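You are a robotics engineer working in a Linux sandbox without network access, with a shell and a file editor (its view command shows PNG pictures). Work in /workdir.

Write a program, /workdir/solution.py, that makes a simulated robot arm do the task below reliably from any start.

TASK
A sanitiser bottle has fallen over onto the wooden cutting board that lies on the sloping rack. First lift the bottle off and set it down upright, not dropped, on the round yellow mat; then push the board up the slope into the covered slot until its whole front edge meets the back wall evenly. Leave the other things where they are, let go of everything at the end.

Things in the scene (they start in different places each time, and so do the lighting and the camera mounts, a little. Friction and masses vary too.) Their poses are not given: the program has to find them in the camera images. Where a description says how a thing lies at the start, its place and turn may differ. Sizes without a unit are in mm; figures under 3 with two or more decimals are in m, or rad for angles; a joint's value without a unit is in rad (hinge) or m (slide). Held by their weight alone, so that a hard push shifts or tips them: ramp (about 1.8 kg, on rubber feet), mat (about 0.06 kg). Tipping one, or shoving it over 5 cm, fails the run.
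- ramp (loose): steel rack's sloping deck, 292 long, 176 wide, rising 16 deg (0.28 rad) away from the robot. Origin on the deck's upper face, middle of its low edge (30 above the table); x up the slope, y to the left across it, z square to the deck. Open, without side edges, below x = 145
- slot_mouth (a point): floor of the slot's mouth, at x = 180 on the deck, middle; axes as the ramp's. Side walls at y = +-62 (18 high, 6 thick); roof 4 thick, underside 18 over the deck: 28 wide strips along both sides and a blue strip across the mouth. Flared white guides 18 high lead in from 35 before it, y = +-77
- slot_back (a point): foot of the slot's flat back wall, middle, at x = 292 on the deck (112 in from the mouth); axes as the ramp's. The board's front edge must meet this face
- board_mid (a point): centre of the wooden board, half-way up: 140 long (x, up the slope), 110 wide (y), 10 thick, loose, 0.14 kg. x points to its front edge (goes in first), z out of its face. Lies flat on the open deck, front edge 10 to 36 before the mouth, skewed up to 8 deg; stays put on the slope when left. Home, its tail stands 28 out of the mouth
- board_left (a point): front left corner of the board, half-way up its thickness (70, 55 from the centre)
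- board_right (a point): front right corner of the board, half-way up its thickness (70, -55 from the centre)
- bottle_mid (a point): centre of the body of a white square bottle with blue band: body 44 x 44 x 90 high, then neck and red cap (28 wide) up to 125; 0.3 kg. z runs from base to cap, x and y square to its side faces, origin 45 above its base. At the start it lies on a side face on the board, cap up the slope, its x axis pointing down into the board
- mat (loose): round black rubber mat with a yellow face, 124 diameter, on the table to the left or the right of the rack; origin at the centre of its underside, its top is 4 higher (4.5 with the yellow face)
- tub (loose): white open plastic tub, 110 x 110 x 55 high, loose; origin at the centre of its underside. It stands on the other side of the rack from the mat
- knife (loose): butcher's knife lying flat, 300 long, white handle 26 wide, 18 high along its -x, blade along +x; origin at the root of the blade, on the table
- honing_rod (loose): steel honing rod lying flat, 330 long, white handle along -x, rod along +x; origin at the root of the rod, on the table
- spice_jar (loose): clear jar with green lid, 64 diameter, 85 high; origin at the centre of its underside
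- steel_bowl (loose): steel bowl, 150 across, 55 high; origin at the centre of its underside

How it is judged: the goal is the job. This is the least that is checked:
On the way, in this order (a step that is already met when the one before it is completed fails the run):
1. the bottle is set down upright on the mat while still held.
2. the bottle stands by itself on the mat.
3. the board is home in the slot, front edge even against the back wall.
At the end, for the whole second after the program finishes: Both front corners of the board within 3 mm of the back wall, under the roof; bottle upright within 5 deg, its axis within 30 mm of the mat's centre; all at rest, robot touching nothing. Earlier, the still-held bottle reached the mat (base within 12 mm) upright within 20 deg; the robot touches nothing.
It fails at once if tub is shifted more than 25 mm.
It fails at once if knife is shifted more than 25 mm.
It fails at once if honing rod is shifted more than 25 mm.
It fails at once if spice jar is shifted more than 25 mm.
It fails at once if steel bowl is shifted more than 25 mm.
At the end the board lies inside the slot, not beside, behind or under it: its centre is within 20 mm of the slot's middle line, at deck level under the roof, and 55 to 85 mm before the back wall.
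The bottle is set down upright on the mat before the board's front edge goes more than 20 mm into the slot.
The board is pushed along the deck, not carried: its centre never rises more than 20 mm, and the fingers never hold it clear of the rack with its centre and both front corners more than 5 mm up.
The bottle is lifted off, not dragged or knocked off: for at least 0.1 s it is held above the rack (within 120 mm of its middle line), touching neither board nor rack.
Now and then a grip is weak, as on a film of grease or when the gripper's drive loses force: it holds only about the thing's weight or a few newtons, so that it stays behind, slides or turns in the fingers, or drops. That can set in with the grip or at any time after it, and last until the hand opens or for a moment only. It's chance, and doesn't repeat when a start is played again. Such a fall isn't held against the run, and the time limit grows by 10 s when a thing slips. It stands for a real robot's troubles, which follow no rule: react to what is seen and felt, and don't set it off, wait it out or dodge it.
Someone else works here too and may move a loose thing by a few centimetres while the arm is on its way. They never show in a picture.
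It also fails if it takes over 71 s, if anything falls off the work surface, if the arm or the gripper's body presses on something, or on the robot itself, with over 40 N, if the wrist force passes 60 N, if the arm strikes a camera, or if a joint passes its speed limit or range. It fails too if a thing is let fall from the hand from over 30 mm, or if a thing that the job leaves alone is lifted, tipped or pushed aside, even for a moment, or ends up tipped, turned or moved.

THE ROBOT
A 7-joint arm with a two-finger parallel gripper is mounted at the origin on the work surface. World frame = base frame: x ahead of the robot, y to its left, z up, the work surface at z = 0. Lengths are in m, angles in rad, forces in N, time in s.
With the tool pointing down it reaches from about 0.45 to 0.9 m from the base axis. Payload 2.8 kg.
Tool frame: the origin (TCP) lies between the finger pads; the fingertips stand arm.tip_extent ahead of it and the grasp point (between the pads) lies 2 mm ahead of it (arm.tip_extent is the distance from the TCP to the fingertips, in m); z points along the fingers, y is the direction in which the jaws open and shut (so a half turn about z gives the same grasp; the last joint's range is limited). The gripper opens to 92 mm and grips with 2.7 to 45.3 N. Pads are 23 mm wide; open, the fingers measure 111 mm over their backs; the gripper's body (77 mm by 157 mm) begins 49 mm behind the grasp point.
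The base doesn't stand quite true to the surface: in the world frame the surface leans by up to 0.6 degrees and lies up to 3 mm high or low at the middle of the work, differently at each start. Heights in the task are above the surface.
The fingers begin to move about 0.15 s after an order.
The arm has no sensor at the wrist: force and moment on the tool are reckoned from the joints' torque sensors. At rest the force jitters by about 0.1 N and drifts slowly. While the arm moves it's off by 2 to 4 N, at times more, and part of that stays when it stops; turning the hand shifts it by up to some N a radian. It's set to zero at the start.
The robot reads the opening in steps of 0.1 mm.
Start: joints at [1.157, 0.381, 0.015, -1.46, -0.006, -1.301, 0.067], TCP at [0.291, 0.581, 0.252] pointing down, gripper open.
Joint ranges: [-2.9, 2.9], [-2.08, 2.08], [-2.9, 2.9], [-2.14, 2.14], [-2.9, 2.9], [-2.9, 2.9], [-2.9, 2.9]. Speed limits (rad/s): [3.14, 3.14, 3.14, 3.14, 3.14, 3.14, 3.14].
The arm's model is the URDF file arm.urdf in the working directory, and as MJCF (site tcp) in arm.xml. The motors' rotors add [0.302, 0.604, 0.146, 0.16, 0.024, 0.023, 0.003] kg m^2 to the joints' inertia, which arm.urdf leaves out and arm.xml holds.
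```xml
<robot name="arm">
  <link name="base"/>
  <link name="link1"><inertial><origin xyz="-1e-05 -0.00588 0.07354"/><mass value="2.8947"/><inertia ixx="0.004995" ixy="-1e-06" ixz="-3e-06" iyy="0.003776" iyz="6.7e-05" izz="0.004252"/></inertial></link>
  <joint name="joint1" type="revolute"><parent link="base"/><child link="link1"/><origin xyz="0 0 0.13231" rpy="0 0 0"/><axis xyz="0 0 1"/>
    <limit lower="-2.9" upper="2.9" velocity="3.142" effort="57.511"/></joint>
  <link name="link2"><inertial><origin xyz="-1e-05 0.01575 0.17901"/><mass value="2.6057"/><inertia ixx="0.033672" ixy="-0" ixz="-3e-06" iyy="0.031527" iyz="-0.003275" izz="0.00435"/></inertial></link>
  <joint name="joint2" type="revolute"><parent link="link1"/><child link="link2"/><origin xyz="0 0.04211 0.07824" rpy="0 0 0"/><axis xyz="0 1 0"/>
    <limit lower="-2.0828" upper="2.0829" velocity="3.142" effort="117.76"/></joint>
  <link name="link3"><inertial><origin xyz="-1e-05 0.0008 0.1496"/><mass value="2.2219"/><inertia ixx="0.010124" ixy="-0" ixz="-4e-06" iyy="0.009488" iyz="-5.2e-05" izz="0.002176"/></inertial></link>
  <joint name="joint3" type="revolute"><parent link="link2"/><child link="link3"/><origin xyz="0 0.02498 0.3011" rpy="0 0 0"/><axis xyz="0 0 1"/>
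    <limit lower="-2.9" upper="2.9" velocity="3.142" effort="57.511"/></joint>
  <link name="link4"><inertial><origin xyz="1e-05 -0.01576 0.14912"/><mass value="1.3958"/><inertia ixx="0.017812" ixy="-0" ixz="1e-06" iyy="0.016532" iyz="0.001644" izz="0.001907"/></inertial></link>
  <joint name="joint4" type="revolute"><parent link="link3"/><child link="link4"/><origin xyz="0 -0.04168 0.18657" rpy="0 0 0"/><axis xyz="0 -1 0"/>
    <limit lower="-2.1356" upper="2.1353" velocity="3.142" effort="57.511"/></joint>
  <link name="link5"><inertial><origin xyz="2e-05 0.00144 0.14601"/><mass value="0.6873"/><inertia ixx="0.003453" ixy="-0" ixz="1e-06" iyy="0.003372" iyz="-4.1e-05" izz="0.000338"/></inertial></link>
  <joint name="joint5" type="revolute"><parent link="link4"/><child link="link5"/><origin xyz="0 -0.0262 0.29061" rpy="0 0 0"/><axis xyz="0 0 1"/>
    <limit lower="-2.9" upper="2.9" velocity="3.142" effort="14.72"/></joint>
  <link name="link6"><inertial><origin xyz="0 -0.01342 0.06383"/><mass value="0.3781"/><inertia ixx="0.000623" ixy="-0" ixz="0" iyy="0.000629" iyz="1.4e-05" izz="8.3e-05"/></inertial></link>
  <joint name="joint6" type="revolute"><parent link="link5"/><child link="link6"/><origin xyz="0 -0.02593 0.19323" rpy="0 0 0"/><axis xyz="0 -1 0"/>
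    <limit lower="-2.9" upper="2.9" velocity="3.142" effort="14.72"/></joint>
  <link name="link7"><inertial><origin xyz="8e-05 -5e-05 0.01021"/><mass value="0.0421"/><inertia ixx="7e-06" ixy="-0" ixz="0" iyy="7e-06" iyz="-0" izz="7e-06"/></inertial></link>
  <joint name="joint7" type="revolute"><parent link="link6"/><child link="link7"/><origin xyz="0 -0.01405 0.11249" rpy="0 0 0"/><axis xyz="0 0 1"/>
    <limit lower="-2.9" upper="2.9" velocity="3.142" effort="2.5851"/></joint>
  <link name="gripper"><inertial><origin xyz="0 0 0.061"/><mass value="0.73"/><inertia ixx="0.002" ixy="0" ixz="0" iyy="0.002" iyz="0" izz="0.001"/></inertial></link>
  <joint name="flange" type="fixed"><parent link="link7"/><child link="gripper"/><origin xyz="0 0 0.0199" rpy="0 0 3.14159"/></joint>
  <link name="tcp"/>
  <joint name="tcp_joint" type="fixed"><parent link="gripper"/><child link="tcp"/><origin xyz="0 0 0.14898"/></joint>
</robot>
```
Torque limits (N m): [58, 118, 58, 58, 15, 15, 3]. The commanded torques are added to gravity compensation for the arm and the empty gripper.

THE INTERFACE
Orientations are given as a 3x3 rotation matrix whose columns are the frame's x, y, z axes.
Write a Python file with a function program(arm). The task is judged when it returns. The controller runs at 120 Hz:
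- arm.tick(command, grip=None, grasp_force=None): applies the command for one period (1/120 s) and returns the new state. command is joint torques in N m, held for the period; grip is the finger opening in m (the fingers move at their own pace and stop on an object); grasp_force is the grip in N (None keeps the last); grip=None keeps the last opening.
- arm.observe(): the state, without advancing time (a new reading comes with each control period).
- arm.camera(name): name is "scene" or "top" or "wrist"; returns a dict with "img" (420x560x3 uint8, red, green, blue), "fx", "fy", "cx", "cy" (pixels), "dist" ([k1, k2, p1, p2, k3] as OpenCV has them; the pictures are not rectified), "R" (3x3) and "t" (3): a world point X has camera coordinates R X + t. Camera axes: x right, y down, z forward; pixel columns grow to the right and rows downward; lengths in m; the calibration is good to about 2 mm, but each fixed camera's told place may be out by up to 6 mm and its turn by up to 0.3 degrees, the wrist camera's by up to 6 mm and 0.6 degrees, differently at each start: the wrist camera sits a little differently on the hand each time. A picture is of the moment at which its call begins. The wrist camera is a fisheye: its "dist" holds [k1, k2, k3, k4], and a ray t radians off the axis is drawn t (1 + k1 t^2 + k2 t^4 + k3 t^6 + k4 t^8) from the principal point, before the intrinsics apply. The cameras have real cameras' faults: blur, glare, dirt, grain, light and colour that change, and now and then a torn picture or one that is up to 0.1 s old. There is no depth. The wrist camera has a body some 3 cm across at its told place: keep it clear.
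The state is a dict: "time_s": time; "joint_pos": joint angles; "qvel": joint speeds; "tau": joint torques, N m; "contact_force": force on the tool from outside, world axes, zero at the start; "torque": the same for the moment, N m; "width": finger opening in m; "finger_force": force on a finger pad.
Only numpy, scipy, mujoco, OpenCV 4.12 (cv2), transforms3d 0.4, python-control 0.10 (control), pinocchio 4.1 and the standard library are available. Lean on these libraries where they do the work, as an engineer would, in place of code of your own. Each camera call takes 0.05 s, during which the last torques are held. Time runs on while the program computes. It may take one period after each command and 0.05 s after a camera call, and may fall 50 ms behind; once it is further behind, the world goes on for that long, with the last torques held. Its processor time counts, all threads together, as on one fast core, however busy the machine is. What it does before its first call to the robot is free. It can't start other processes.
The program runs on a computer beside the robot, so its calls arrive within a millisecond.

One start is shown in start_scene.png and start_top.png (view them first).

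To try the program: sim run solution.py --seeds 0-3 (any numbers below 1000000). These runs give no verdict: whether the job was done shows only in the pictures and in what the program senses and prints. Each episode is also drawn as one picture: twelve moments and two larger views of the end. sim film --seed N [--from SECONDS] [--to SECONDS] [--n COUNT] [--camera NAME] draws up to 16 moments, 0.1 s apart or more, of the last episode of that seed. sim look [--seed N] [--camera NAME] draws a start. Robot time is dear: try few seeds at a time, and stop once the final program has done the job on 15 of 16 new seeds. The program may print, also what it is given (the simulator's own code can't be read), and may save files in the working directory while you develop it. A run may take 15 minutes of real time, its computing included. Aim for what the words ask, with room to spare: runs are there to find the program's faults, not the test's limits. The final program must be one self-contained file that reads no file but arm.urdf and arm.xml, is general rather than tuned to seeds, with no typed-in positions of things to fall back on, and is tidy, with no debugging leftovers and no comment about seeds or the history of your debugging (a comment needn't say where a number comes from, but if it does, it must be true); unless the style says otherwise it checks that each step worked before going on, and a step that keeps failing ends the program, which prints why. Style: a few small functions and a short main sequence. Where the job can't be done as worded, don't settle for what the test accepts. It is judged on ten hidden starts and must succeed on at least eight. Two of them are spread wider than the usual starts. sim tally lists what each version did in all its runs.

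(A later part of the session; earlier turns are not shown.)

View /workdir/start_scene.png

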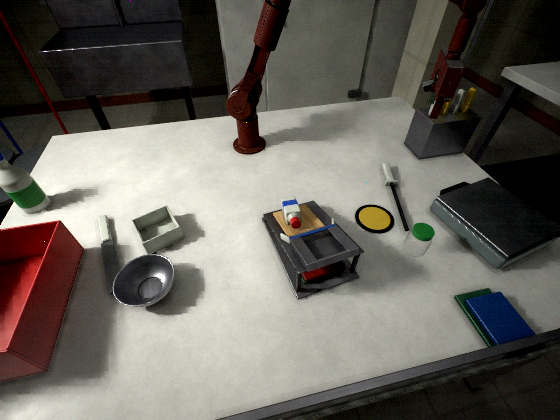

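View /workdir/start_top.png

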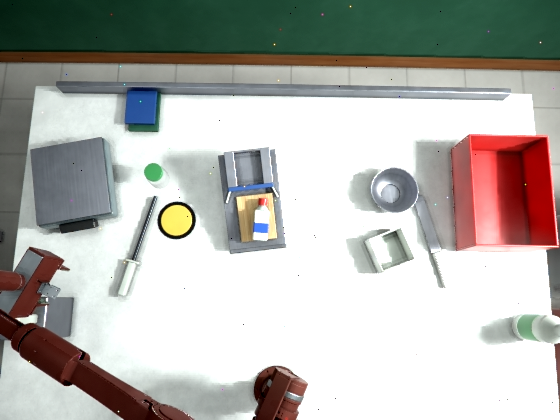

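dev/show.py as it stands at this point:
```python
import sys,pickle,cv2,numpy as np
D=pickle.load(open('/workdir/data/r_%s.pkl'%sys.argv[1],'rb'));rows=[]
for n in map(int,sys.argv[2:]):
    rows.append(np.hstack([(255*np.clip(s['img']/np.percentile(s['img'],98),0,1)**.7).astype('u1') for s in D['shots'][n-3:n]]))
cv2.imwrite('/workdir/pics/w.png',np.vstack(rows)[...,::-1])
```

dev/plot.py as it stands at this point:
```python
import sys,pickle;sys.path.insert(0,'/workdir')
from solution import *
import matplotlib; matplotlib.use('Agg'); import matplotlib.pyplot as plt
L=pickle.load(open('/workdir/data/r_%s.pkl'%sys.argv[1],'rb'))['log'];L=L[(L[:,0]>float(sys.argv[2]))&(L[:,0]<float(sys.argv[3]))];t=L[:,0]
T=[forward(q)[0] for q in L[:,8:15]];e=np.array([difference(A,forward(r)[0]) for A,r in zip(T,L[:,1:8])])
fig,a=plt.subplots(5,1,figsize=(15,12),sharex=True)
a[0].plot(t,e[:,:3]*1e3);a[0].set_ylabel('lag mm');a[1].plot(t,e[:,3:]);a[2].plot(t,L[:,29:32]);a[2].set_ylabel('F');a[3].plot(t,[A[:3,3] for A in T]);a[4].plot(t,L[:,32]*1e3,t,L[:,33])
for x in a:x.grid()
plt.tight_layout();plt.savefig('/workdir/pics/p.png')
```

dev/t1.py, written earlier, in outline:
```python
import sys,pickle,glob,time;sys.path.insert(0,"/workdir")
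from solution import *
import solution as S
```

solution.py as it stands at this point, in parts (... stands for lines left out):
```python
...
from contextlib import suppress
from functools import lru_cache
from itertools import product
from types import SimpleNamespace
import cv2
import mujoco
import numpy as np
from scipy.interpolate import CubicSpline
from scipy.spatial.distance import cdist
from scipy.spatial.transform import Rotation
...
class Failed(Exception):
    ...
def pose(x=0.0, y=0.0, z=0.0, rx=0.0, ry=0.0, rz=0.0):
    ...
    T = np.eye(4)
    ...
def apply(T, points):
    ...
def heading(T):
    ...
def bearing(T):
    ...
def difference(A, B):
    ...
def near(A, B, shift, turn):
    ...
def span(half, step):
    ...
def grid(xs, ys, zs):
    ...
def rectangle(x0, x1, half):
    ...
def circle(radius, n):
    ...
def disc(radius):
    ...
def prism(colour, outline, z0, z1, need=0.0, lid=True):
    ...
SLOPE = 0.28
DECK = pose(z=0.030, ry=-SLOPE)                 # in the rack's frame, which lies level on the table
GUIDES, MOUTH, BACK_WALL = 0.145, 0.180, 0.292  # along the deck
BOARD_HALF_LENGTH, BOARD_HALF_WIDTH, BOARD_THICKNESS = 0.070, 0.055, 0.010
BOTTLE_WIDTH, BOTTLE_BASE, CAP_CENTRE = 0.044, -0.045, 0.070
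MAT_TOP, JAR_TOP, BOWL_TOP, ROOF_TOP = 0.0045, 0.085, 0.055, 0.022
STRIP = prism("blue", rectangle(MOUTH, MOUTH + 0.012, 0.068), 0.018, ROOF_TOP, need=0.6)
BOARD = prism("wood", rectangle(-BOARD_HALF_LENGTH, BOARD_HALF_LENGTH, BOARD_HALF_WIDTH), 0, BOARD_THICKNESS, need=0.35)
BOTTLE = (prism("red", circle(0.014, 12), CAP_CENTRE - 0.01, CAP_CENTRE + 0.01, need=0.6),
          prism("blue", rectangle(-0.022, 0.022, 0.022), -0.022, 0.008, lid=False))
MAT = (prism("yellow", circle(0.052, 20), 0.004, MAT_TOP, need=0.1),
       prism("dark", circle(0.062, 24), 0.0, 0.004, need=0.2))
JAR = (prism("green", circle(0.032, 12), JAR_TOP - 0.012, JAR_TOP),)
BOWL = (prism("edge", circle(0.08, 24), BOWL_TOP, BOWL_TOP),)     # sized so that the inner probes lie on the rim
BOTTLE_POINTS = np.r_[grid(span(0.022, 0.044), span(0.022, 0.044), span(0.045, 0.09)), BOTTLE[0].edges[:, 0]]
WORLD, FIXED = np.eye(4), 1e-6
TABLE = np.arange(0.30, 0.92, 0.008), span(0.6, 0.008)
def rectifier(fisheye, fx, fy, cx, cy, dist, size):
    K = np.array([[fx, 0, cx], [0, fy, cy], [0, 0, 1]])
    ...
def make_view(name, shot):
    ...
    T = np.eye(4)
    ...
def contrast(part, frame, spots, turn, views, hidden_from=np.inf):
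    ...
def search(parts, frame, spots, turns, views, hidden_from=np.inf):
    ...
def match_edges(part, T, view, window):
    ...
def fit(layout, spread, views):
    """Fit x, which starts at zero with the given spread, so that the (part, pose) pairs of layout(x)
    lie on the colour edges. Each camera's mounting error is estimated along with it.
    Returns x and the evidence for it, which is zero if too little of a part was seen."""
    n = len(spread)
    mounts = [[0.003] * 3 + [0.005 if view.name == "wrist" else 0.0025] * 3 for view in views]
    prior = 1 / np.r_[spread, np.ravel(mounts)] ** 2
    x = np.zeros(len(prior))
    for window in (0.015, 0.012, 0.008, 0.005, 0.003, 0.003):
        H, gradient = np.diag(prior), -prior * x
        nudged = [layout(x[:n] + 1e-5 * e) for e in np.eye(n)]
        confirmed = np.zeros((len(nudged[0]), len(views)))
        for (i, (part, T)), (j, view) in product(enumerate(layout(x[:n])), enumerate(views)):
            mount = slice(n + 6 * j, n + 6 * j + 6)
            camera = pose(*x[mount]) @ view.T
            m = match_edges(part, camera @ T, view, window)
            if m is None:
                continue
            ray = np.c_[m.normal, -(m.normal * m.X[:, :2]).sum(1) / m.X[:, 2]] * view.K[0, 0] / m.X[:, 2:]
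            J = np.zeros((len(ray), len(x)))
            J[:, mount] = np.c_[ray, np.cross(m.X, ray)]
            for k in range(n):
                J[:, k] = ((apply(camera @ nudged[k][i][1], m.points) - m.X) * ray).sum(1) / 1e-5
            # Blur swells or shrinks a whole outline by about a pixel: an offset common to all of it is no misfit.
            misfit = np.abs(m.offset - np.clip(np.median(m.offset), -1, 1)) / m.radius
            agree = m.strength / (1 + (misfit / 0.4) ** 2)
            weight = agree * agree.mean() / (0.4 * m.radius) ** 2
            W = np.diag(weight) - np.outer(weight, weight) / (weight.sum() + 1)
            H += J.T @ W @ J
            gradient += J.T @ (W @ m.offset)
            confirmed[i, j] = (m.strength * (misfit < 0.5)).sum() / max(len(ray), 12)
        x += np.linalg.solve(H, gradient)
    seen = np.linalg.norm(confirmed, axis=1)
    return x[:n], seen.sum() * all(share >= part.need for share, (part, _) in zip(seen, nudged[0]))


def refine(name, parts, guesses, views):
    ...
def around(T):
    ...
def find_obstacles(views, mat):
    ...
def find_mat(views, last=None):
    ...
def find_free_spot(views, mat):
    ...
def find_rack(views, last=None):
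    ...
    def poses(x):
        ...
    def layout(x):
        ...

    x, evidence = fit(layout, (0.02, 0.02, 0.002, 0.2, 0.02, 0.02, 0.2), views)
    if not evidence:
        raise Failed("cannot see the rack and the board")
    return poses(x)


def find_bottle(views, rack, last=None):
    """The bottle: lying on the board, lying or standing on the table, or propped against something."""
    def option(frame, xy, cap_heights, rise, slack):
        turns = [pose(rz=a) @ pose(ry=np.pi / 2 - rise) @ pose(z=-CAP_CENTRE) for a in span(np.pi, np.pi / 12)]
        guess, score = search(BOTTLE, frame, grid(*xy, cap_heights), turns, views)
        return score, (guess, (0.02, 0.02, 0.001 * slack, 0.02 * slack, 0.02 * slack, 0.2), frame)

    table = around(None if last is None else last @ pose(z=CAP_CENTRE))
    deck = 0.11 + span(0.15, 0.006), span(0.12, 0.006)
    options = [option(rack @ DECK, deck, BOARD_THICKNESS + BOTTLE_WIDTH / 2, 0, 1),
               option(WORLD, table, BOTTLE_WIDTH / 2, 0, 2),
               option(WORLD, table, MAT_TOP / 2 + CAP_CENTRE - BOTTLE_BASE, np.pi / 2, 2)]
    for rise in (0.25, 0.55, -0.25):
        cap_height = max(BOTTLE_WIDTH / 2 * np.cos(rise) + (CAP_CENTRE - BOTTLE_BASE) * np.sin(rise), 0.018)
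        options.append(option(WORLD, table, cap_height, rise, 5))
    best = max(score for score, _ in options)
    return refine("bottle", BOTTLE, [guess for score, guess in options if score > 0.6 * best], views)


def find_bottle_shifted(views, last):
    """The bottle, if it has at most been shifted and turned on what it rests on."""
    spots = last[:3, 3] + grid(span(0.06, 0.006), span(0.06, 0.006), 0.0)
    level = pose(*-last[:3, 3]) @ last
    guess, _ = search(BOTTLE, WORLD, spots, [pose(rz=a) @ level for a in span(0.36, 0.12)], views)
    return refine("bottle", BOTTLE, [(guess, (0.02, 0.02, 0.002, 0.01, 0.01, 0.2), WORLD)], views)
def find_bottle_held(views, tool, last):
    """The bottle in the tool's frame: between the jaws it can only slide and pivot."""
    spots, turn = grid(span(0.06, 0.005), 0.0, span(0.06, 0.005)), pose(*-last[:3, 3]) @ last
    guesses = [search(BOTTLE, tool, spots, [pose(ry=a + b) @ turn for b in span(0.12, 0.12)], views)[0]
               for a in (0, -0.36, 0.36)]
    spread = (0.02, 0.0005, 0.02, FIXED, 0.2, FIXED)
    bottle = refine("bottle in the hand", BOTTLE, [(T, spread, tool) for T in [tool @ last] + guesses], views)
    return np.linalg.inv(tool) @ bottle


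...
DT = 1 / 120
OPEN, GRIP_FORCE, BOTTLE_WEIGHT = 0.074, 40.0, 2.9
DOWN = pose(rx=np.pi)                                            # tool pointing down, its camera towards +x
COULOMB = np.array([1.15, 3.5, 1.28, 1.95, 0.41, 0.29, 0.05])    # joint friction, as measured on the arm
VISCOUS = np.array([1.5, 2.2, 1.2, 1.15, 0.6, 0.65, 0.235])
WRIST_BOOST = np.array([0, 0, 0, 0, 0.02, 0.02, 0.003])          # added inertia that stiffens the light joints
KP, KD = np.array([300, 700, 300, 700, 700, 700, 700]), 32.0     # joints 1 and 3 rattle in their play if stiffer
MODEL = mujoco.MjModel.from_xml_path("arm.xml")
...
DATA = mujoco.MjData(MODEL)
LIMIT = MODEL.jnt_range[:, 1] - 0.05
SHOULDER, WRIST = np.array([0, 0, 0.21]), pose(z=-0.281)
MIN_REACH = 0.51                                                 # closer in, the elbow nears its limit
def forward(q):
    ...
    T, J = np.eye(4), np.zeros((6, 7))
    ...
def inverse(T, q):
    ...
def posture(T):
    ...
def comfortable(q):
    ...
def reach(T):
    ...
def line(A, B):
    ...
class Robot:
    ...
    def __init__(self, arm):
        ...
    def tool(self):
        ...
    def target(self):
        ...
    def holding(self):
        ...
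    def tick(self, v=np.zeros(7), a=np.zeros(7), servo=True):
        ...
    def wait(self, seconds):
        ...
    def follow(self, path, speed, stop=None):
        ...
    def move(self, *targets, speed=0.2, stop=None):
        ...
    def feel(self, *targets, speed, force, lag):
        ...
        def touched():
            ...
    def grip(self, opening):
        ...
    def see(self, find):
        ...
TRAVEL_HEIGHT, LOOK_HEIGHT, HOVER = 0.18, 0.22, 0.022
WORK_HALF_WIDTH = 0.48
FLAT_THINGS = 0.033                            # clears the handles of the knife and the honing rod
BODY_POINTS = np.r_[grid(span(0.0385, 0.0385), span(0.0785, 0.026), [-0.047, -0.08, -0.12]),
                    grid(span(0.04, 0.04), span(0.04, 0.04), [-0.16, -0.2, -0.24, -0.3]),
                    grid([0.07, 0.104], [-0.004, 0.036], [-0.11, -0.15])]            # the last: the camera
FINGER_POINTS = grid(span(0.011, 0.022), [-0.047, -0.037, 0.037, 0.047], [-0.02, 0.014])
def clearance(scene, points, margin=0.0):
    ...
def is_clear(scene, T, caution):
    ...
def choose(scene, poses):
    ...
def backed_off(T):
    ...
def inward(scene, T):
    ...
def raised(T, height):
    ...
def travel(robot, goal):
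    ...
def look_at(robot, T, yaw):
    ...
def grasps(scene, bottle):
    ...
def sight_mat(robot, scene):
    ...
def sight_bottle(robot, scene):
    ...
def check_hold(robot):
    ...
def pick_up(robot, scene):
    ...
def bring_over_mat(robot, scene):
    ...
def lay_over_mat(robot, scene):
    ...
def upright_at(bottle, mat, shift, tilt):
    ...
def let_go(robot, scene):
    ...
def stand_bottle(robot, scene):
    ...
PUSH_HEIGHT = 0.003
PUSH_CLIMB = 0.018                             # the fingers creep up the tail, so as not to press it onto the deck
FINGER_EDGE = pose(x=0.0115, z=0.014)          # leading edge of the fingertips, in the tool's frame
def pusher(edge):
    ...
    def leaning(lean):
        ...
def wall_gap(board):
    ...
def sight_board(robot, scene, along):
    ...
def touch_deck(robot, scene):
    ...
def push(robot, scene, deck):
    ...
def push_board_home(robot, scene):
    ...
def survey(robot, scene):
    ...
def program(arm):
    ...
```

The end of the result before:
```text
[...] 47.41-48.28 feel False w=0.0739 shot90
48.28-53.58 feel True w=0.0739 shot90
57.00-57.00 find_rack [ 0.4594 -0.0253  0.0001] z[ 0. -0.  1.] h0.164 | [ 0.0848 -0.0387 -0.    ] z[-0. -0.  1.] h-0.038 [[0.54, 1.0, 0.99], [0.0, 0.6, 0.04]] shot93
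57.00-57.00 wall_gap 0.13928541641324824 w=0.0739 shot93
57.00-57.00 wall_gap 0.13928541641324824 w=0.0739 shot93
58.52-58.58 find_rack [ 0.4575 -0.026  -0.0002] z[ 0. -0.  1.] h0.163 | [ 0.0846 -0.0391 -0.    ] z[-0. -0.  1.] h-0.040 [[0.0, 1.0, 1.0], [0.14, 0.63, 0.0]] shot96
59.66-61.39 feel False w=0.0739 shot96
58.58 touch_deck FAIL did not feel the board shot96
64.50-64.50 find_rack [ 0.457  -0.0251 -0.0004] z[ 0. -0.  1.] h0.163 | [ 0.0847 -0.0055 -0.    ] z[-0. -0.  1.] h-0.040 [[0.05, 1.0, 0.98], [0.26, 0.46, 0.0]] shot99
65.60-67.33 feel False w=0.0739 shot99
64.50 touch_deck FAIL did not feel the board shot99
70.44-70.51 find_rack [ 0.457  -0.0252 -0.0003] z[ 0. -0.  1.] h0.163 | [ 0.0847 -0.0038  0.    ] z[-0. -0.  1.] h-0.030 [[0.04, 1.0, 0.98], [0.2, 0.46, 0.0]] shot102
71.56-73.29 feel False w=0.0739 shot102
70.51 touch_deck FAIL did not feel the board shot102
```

```bash
cd /workdir; python - <<'E'
import pickle
u=pickle._Unpickler(open('data/r_72930.pkl','rb'))
try: u.load()
except Exception as e: print(e)
sh=[o for o in u.memo.values() if isinstance(o,dict) and 'img' in o and 'q' in o]
import numpy as np
log=[o for o in u.memo.values() if isinstance(o,np.ndarray) and o.ndim==2 and o.shape[1]==34][0]
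print(len(sh));pickle.dump(dict(log=log,shots=sh),open('data/r_72930.pkl','wb'))
E
python dev/show.py 72930 36 42 48 54; python dev/plot.py 72930 13 21; sim film --seed 102 --from 17.3 --to 20.3 --n 16 --camera wrist
```

View /workdir/pics/w.png

View /workdir/pics/p.png

```text

91
picture: /workdir/pics/part_1_102.png
```

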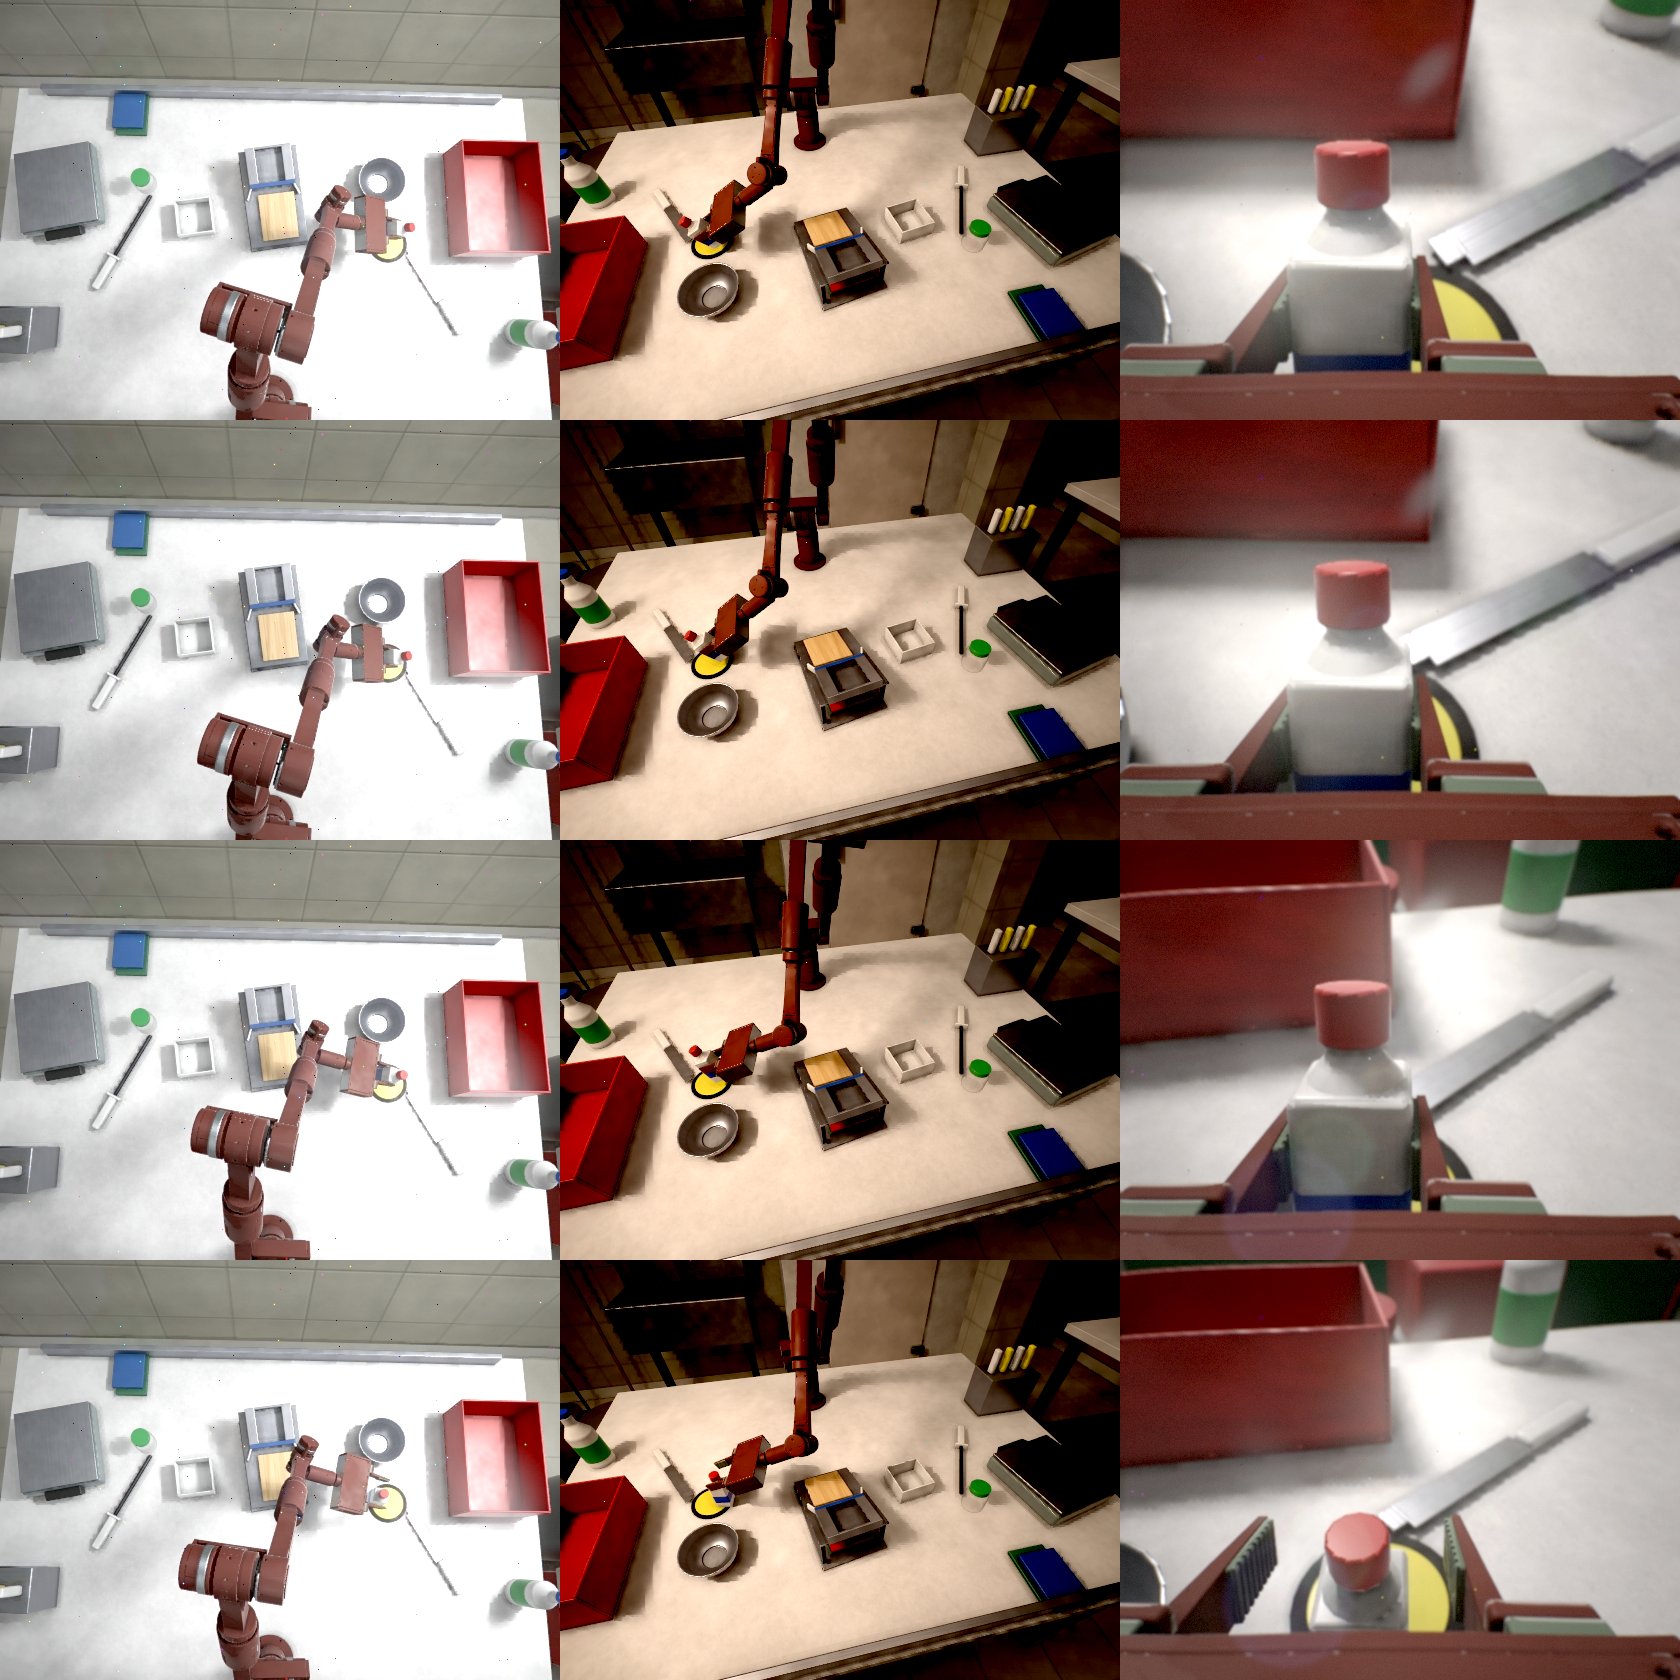

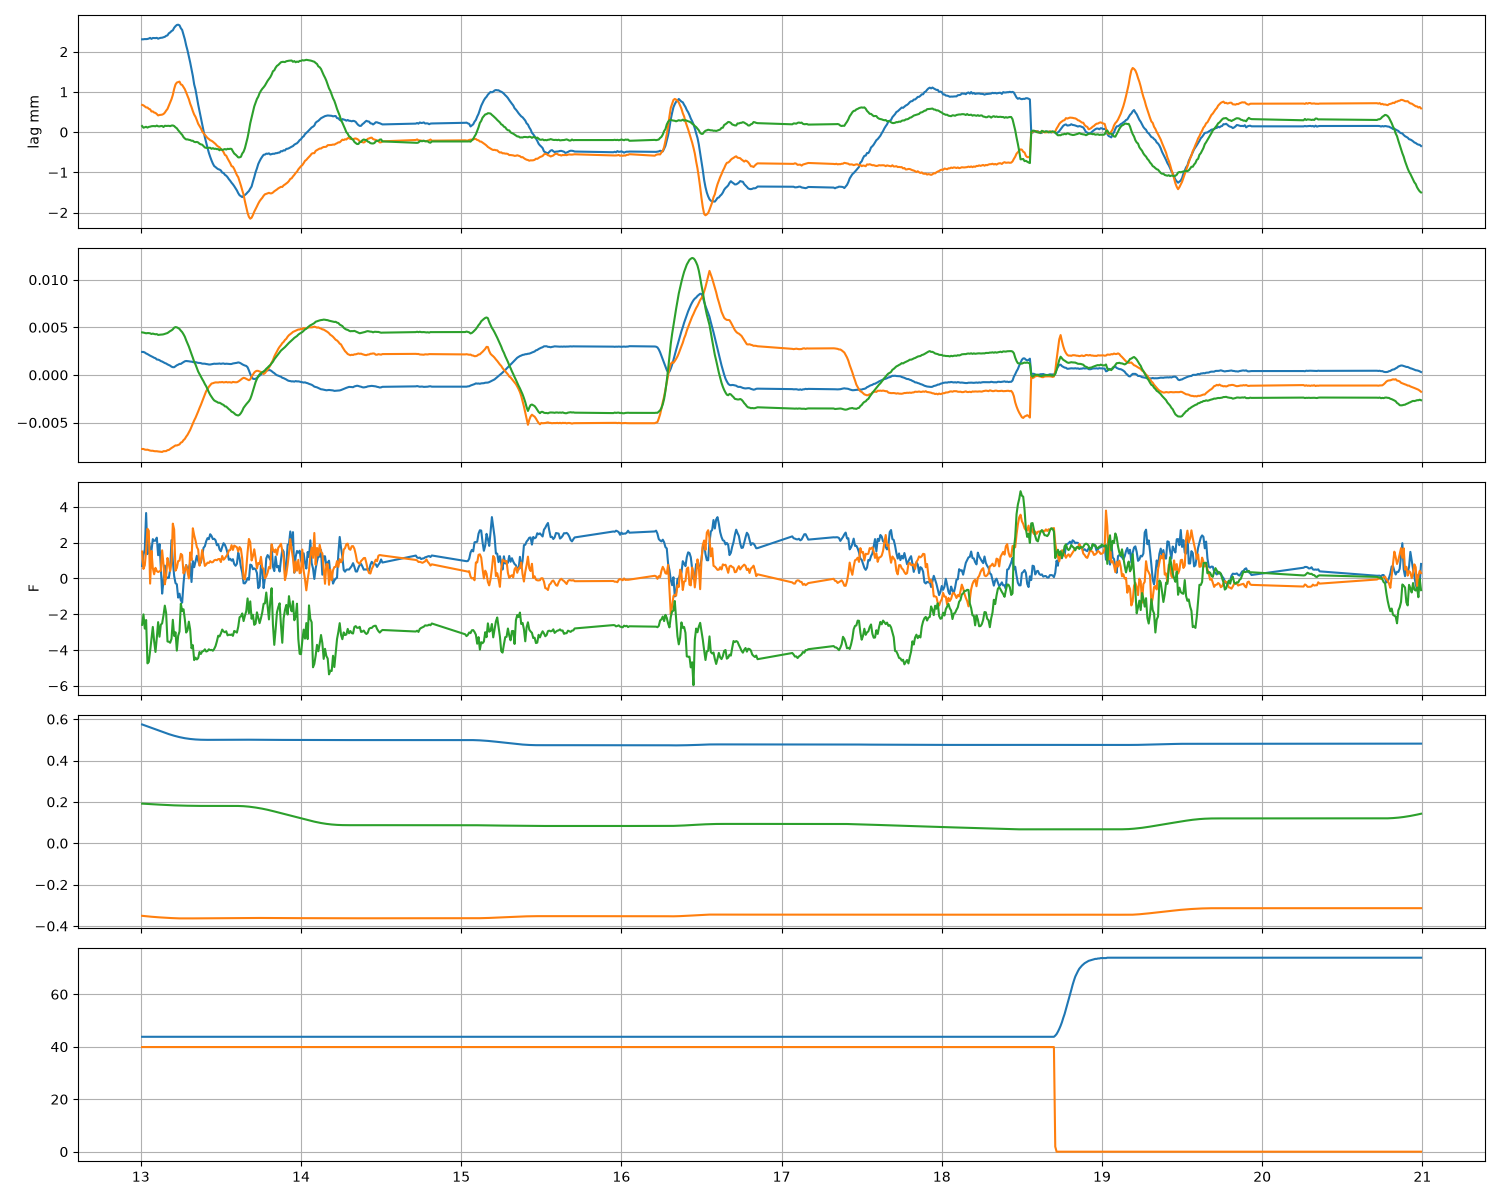

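```bash
cd /workdir; cp solution.py dev/v1.py; python - <<'E'
s=open('solution.py').read()
def rep(a,b):
    global s
    assert a in s,a
    s=s.replace(a,b)
rep("(0.015, 0.012, 0.008, 0.005, 0.003, 0.003)","(0.015, 0.012, 0.008, 0.005, 0.003, 0.002, 0.0015, 0.0015)")
rep('''            # Blur swells or shrinks a whole outline by about a pixel: an offset common to all of it is no misfit.
            misfit = np.abs(m.offset - np.clip(np.median(m.offset), -1, 1)) / m.radius
''','''            # Blur swells or shrinks a whole outline a little: an offset common to all of it is no misfit.
            swell = max(1.0, 0.0005 * view.K[0, 0] / m.X[:, 2].mean())
            misfit = np.abs(m.offset - np.clip(np.median(m.offset), -swell, swell)) / m.radius
''')
rep("(weight.sum() + 1)","(weight.sum() + 1 / swell ** 2)")
rep('''    guesses = [search(BOTTLE, tool, spots, [pose(ry=a + b) @ turn for b in span(0.12, 0.12)], views)[0]
               for a in (0, -0.36, 0.36)]
''','''    guesses = [search(BOTTLE, tool, spots, [pose(ry=a) @ turn], views)[0] for a in (0, -0.25, 0.25, -0.5, 0.5, -0.75)]
''')
open('solution.py','w').write(s)
E
cat > dev/t10.py <<'E'
from t1 import *
import re
of=S.fit;rec=[]
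def fit2(layout,spread,views):
    x,e=of(layout,spread,views);rec.append((layout(x)[0][1],e));return x,e
S.fit=fit2
for f in sorted(glob.glob('data/r_*.txt')):
    D=pickle.load(open(f[:-3]+'pkl','rb'));held=None;print(f)
    for l in open(f):
        if ' find_bottle ' in l: held=None
        m=re.search(r'find_bottle_held.*shot(\d+)',l)
        if not m or int(m[1])>len(D['shots']): continue
        n=int(m[1]);sh=D['shots'][n-3:n];vs=[make_view(s['name'],s) for s in sh];tool=forward(sh[2]['q'])[0];rec.clear()
        if held is None: held=np.linalg.inv(pose(x=-0.004,z=0.011,ry=.6-np.pi/2)@DOWN)
        try: held=find_bottle_held(vs,tool,held)
        except Failed: print('  ',n,'FAIL');continue
        ang=lambda T:np.degrees(np.arctan2(-T[2,2],T[0,2]))
        print('  ',n,'%.0f'%ang(held),(held[[0,2],3]*1e3).round(),' '.join('%.0f:%.2f'%(ang(np.linalg.inv(tool)@T),e) for T,e in rec))
E
python dev/t10.py
```

```text
data/r_05859.txt
   21 33 [-7. 12.] 33:2.12 34:2.09 33:2.12 45:1.40 25:1.49 48:1.44 9:1.21
   24 34 [-3.  9.] 34:2.22 34:2.22 32:2.00 40:1.45 10:1.18 56:1.30 -1:1.10
   27 32 [-11.   9.] 32:2.52 32:2.52 30:1.76 37:1.84 27:1.79 52:1.67 14:1.70
   33 32 [-10.  10.] 32:2.38 32:2.38 30:1.76 37:1.76 27:1.84 46:1.70 15:1.67
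data/r_15295.txt
   24 34 [-11.  10.] 34:2.16 34:2.15 33:1.78 42:1.34 18:1.81 51:1.40 16:1.71
   27 33 [-12.  12.] 33:2.11 33:2.10 33:2.19 41:1.52 19:1.81 52:1.37 4:1.57
   30 -3 [  9. 108.] 36:0.00 26:0.00 0:0.00 38:0.00 -2:0.00 54:0.00 -3:1.32
   33 -50 [ -3. 105.] 6:0.00 -3:0.00 -42:0.00 14:0.00 -50:1.97 17:0.00 -54:2.21
   36 -54 [ -6. 106.] -54:2.47 -54:2.33 -59:1.61 -52:2.19 -59:1.59 -47:0.00 -80:0.95
data/r_18196.txt
   24 34 [-11.  13.] 34:1.96 35:2.02 34:1.96 44:1.65 16:1.85 50:1.47 16:1.87
   27 36 [-1. 35.] 36:2.11 36:2.13 35:2.07 36:2.13 13:1.49 38:1.73 -2:1.16
   42 33 [-12.  14.] 33:2.05 33:1.99 33:2.05 48:1.55 16:1.54 50:1.60 16:1.80
   45 33 [-12.  14.] 33:2.03 33:2.05 33:2.04 40:1.73 17:1.82 49:1.60 12:1.49
   48 32 [-10.  14.] 32:1.92 32:1.92 32:1.91 35:1.68 18:1.78 52:1.77 -18:1.03
data/r_27667.txt
   21 33 [-6. 11.] 33:1.61 34:1.59 33:1.58 38:1.44 23:1.44 56:1.49 15:1.28
   24 33 [-5. 10.] 33:1.89 33:1.90 33:1.85 37:1.61 23:1.50 57:1.62 5:1.16
   27 34 [-3.  8.] 34:1.80 34:1.78 34:1.82 48:1.34 17:1.29 57:1.42 -15:1.15
   33 35 [-2.  8.] 35:1.76 35:1.75 32:1.66 41:1.47 21:1.31 55:1.35 -14:1.12
   36 34 [-2.  8.] 34:1.73 34:1.73 31:1.63 41:1.54 23:1.36 57:1.25 -10:1.09
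   39 35 [-2.  8.] 35:1.72 35:1.75 31:1.62 41:1.46 23:1.36 57:1.21 -11:1.04
data/r_40856.txt
   21 33 [-8.  9.] 33:1.80 33:1.78 33:1.81 49:1.44 23:1.40 50:1.57 16:1.32
   24 33 [-8.  9.] 33:1.99 33:1.99 33:1.99 47:1.57 24:1.42 48:1.54 15:1.32
   27 33 [-6.  8.] 33:2.45 33:2.44 33:2.44 37:1.89 24:1.78 58:1.64 1:1.28
data/r_45406.txt
   21 34 [-3. 10.] 34:2.43 34:2.41 34:2.44 43:2.12 24:2.11 67:1.64 1:1.68
   24 36 [ 6. 33.] 36:2.53 36:2.56 36:2.60 35:2.44 33:2.23 55:2.09 11:1.93
   39 34 [-3.  9.] 34:2.40 34:2.40 34:2.40 41:2.07 24:2.07 72:1.60 1:1.53
   42 33 [-4. 10.] 33:2.49 33:2.48 33:2.50 40:2.03 24:2.17 72:1.71 9:1.98
   57 34 [-3.  9.] 34:2.39 34:2.39 24:2.12 42:2.15 24:2.12 72:1.77 11:1.93
   60 33 [-4. 10.] 33:2.51 34:2.53 33:2.52 41:2.02 12:2.15 66:1.82 11:2.14
   63 32 [-6. 12.] 32:2.46 32:2.49 27:1.78 35:1.91 22:1.75 50:1.74 13:1.49
   69 33 [-5. 13.] 33:2.26 33:2.29 33:2.23 37:2.02 27:1.85 51:1.69 8:1.46
data/r_49788.txt
   24 32 [-14.  10.] 32:1.83 33:1.81 32:1.81 37:1.36 18:1.45 58:1.37 8:1.11
   27 32 [-14.  10.] 32:2.14 32:2.11 32:2.13 51:1.59 16:1.49 58:1.39 14:1.43
   42 33 [-17.   7.] 33:1.77 33:1.76 33:1.77 33:1.78 17:0.00 35:1.57 -10:0.00
   45 34 [-17.   7.] 34:2.06 34:2.05 34:2.10 34:2.06 21:1.57 34:1.87 15:1.47
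   48 35 [-16.   9.] 35:1.95 35:1.95 29:1.76 35:1.92 22:1.63 47:1.59 -7:1.29
   54 35 [-16.   9.] 35:2.31 35:2.31 28:1.80 38:1.70 19:1.65 63:1.49 -3:1.30
data/r_51700.txt
   21 34 [-6. 14.] 34:1.96 34:1.98 33:1.95 35:1.98 22:1.28 53:1.27 8:1.18
   24 33 [-6. 14.] 33:2.04 33:2.00 33:2.00 39:1.64 23:1.49 46:1.31 8:1.40
   27 5 [-17.  17.] 7:1.66 17:1.49 3:1.81 40:1.50 5:2.31 53:0.00 -6:2.48
   33 -5 [-19.   8.] -4:1.97 -4:1.97 -5:2.32 8:0.00 -6:2.27 28:1.08 -16:1.98
data/r_57242.txt
   21 34 [-2.  6.] 34:1.98 34:1.99 34:1.92 42:1.11 9:1.33 61:1.12 11:1.31
   24 34 [-1.  5.] 34:2.08 34:1.97 33:1.93 48:1.18 16:1.36 59:1.09 3:1.24
   27 34 [-7.  7.] 34:1.81 34:1.80 30:1.75 44:1.49 16:1.59 53:1.58 1:1.29
data/r_61854.txt
   21 35 [-3.  8.] 35:1.95 35:1.90 35:1.95 38:1.38 17:1.34 57:1.77 6:1.19
   24 35 [-4.  9.] 35:2.02 35:2.01 35:2.03 54:1.65 17:1.43 63:1.27 9:1.34
   27 35 [-4.  8.] 35:2.11 35:2.10 32:1.75 39:1.80 28:1.56 52:1.53 8:1.25
data/r_66269.txt
   24 35 [-8.  8.] 35:1.99 35:1.96 35:1.99 35:1.94 19:1.32 51:1.40 10:1.15
   27 35 [-8.  8.] 35:1.97 35:2.01 35:2.11 35:2.06 21:1.37 52:1.34 13:1.13
data/r_72930.txt
   30 33 [-9. 13.] 33:1.76 33:1.76 24:1.31 54:1.72 15:1.18 57:1.67 1:1.08
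   33 34 [-8. 15.] 34:1.66 34:1.65 23:1.31 34:1.60 17:1.14 57:1.65 -1:1.21
   36 37 [ 0. 12.] 37:1.79 18:1.99 18:1.95 53:1.40 1:1.93 66:1.48 -1:2.01
   42 22 [-13.  25.] 22:1.82 22:1.53 20:1.94 56:1.40 3:2.02 71:1.46 2:2.02
   48 19 [-11.  20.] 19:1.88 18:1.61 1:1.91 44:0.00 0:1.95 53:1.40 -0:1.96
   75 33 [-10.  16.] 33:1.96 33:1.96 32:1.51 50:0.00 9:0.87 62:1.30 -5:0.90
   78 33 [-11.  16.] 33:2.13 33:2.13 33:1.64 48:0.00 2:0.99 61:1.25 -15:1.03
   81 35 [-7. 15.] 35:2.44 34:2.44 34:2.44 35:2.40 18:1.68 54:1.66 -5:1.36
data/r_74445.txt
   30 32 [-13.  16.] 32:2.06 32:1.99 28:1.33 47:1.36 21:1.28 64:1.20 6:1.03
   33 31 [-14.  18.] 31:2.04 33:1.74 19:1.15 39:1.50 14:1.14 63:1.05 -12:0.00
   54 32 [-7. 11.] 32:2.07 32:2.06 31:2.04 44:1.65 30:1.98 65:1.43 10:1.43
   57 33 [-7. 10.] 33:2.09 33:2.09 32:2.08 43:1.66 9:1.14 52:1.48 -12:0.00
   60 27 [-11.  13.] 27:1.79 27:1.78 27:1.79 40:1.62 20:1.58 63:1.45 -11:1.12
   66 27 [-11.  12.] 27:1.54 27:1.53 23:1.51 32:1.51 17:1.47 42:1.48 -6:1.17
data/r_82814.txt
   24 34 [-6.  7.] 34:1.92 35:1.98 34:1.90 44:1.48 15:1.23 54:1.45 9:1.20
   27 34 [-7.  9.] 34:1.98 34:2.05 33:1.90 39:1.54 16:1.31 53:1.43 10:1.25
   30 21 [-30.  35.] 21:2.38 21:2.40 21:2.37 28:2.01 21:2.37 57:1.64 13:2.02
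   36 28 [-31.  31.] 28:2.22 28:2.25 23:1.99 31:2.24 15:1.83 44:1.83 -5:1.41
data/r_84210.txt
   24 30 [-15.   8.] 30:1.61 30:1.60 22:1.22 39:1.50 24:1.25 49:1.32 13:1.34
   27 33 [-14.  12.] 33:2.13 33:2.13 21:1.69 38:1.65 20:1.57 48:1.32 10:1.37
   42 34 [-5.  9.] 34:2.33 34:2.30 33:2.34 50:1.78 20:1.87 60:1.51 7:1.42
   45 34 [-5.  9.] 34:2.29 34:2.30 33:2.32 38:1.84 24:1.76 49:1.84 8:1.44
   48 34 [-4. 10.] 34:2.38 34:2.37 34:2.35 41:1.85 29:1.93 49:1.76 -6:1.26
data/r_85788.txt
   21 33 [-6. 11.] 33:1.90 33:1.87 33:1.90 49:1.40 24:1.34 50:1.39 16:1.29
   24 32 [-7. 12.] 32:2.00 32:2.00 32:2.01 40:1.70 20:1.44 48:1.56 16:1.31
   27 33 [-2. 10.] 33:2.06 33:2.06 28:1.84 37:1.78 23:1.69 56:1.75 -9:1.15
   33 34 [-2. 11.] 34:2.06 34:2.03 27:1.82 35:2.19 22:1.74 58:1.55 9:1.53
data/r_90920.txt
   24 33 [-11.  14.] 33:2.01 33:1.99 31:1.96 41:1.47 31:1.94 61:1.24 2:1.25
   27 34 [-11.  14.] 34:2.01 34:2.02 31:1.70 34:1.80 20:1.34 54:1.46 4:1.20
   30 34 [-28.  31.] 34:2.47 34:2.48 34:2.45 35:2.45 25:2.11 48:1.76 10:1.62
   36 34 [-28.  31.] 34:2.43 35:2.43 34:2.37 36:2.48 26:2.00 49:1.78 7:1.59
```

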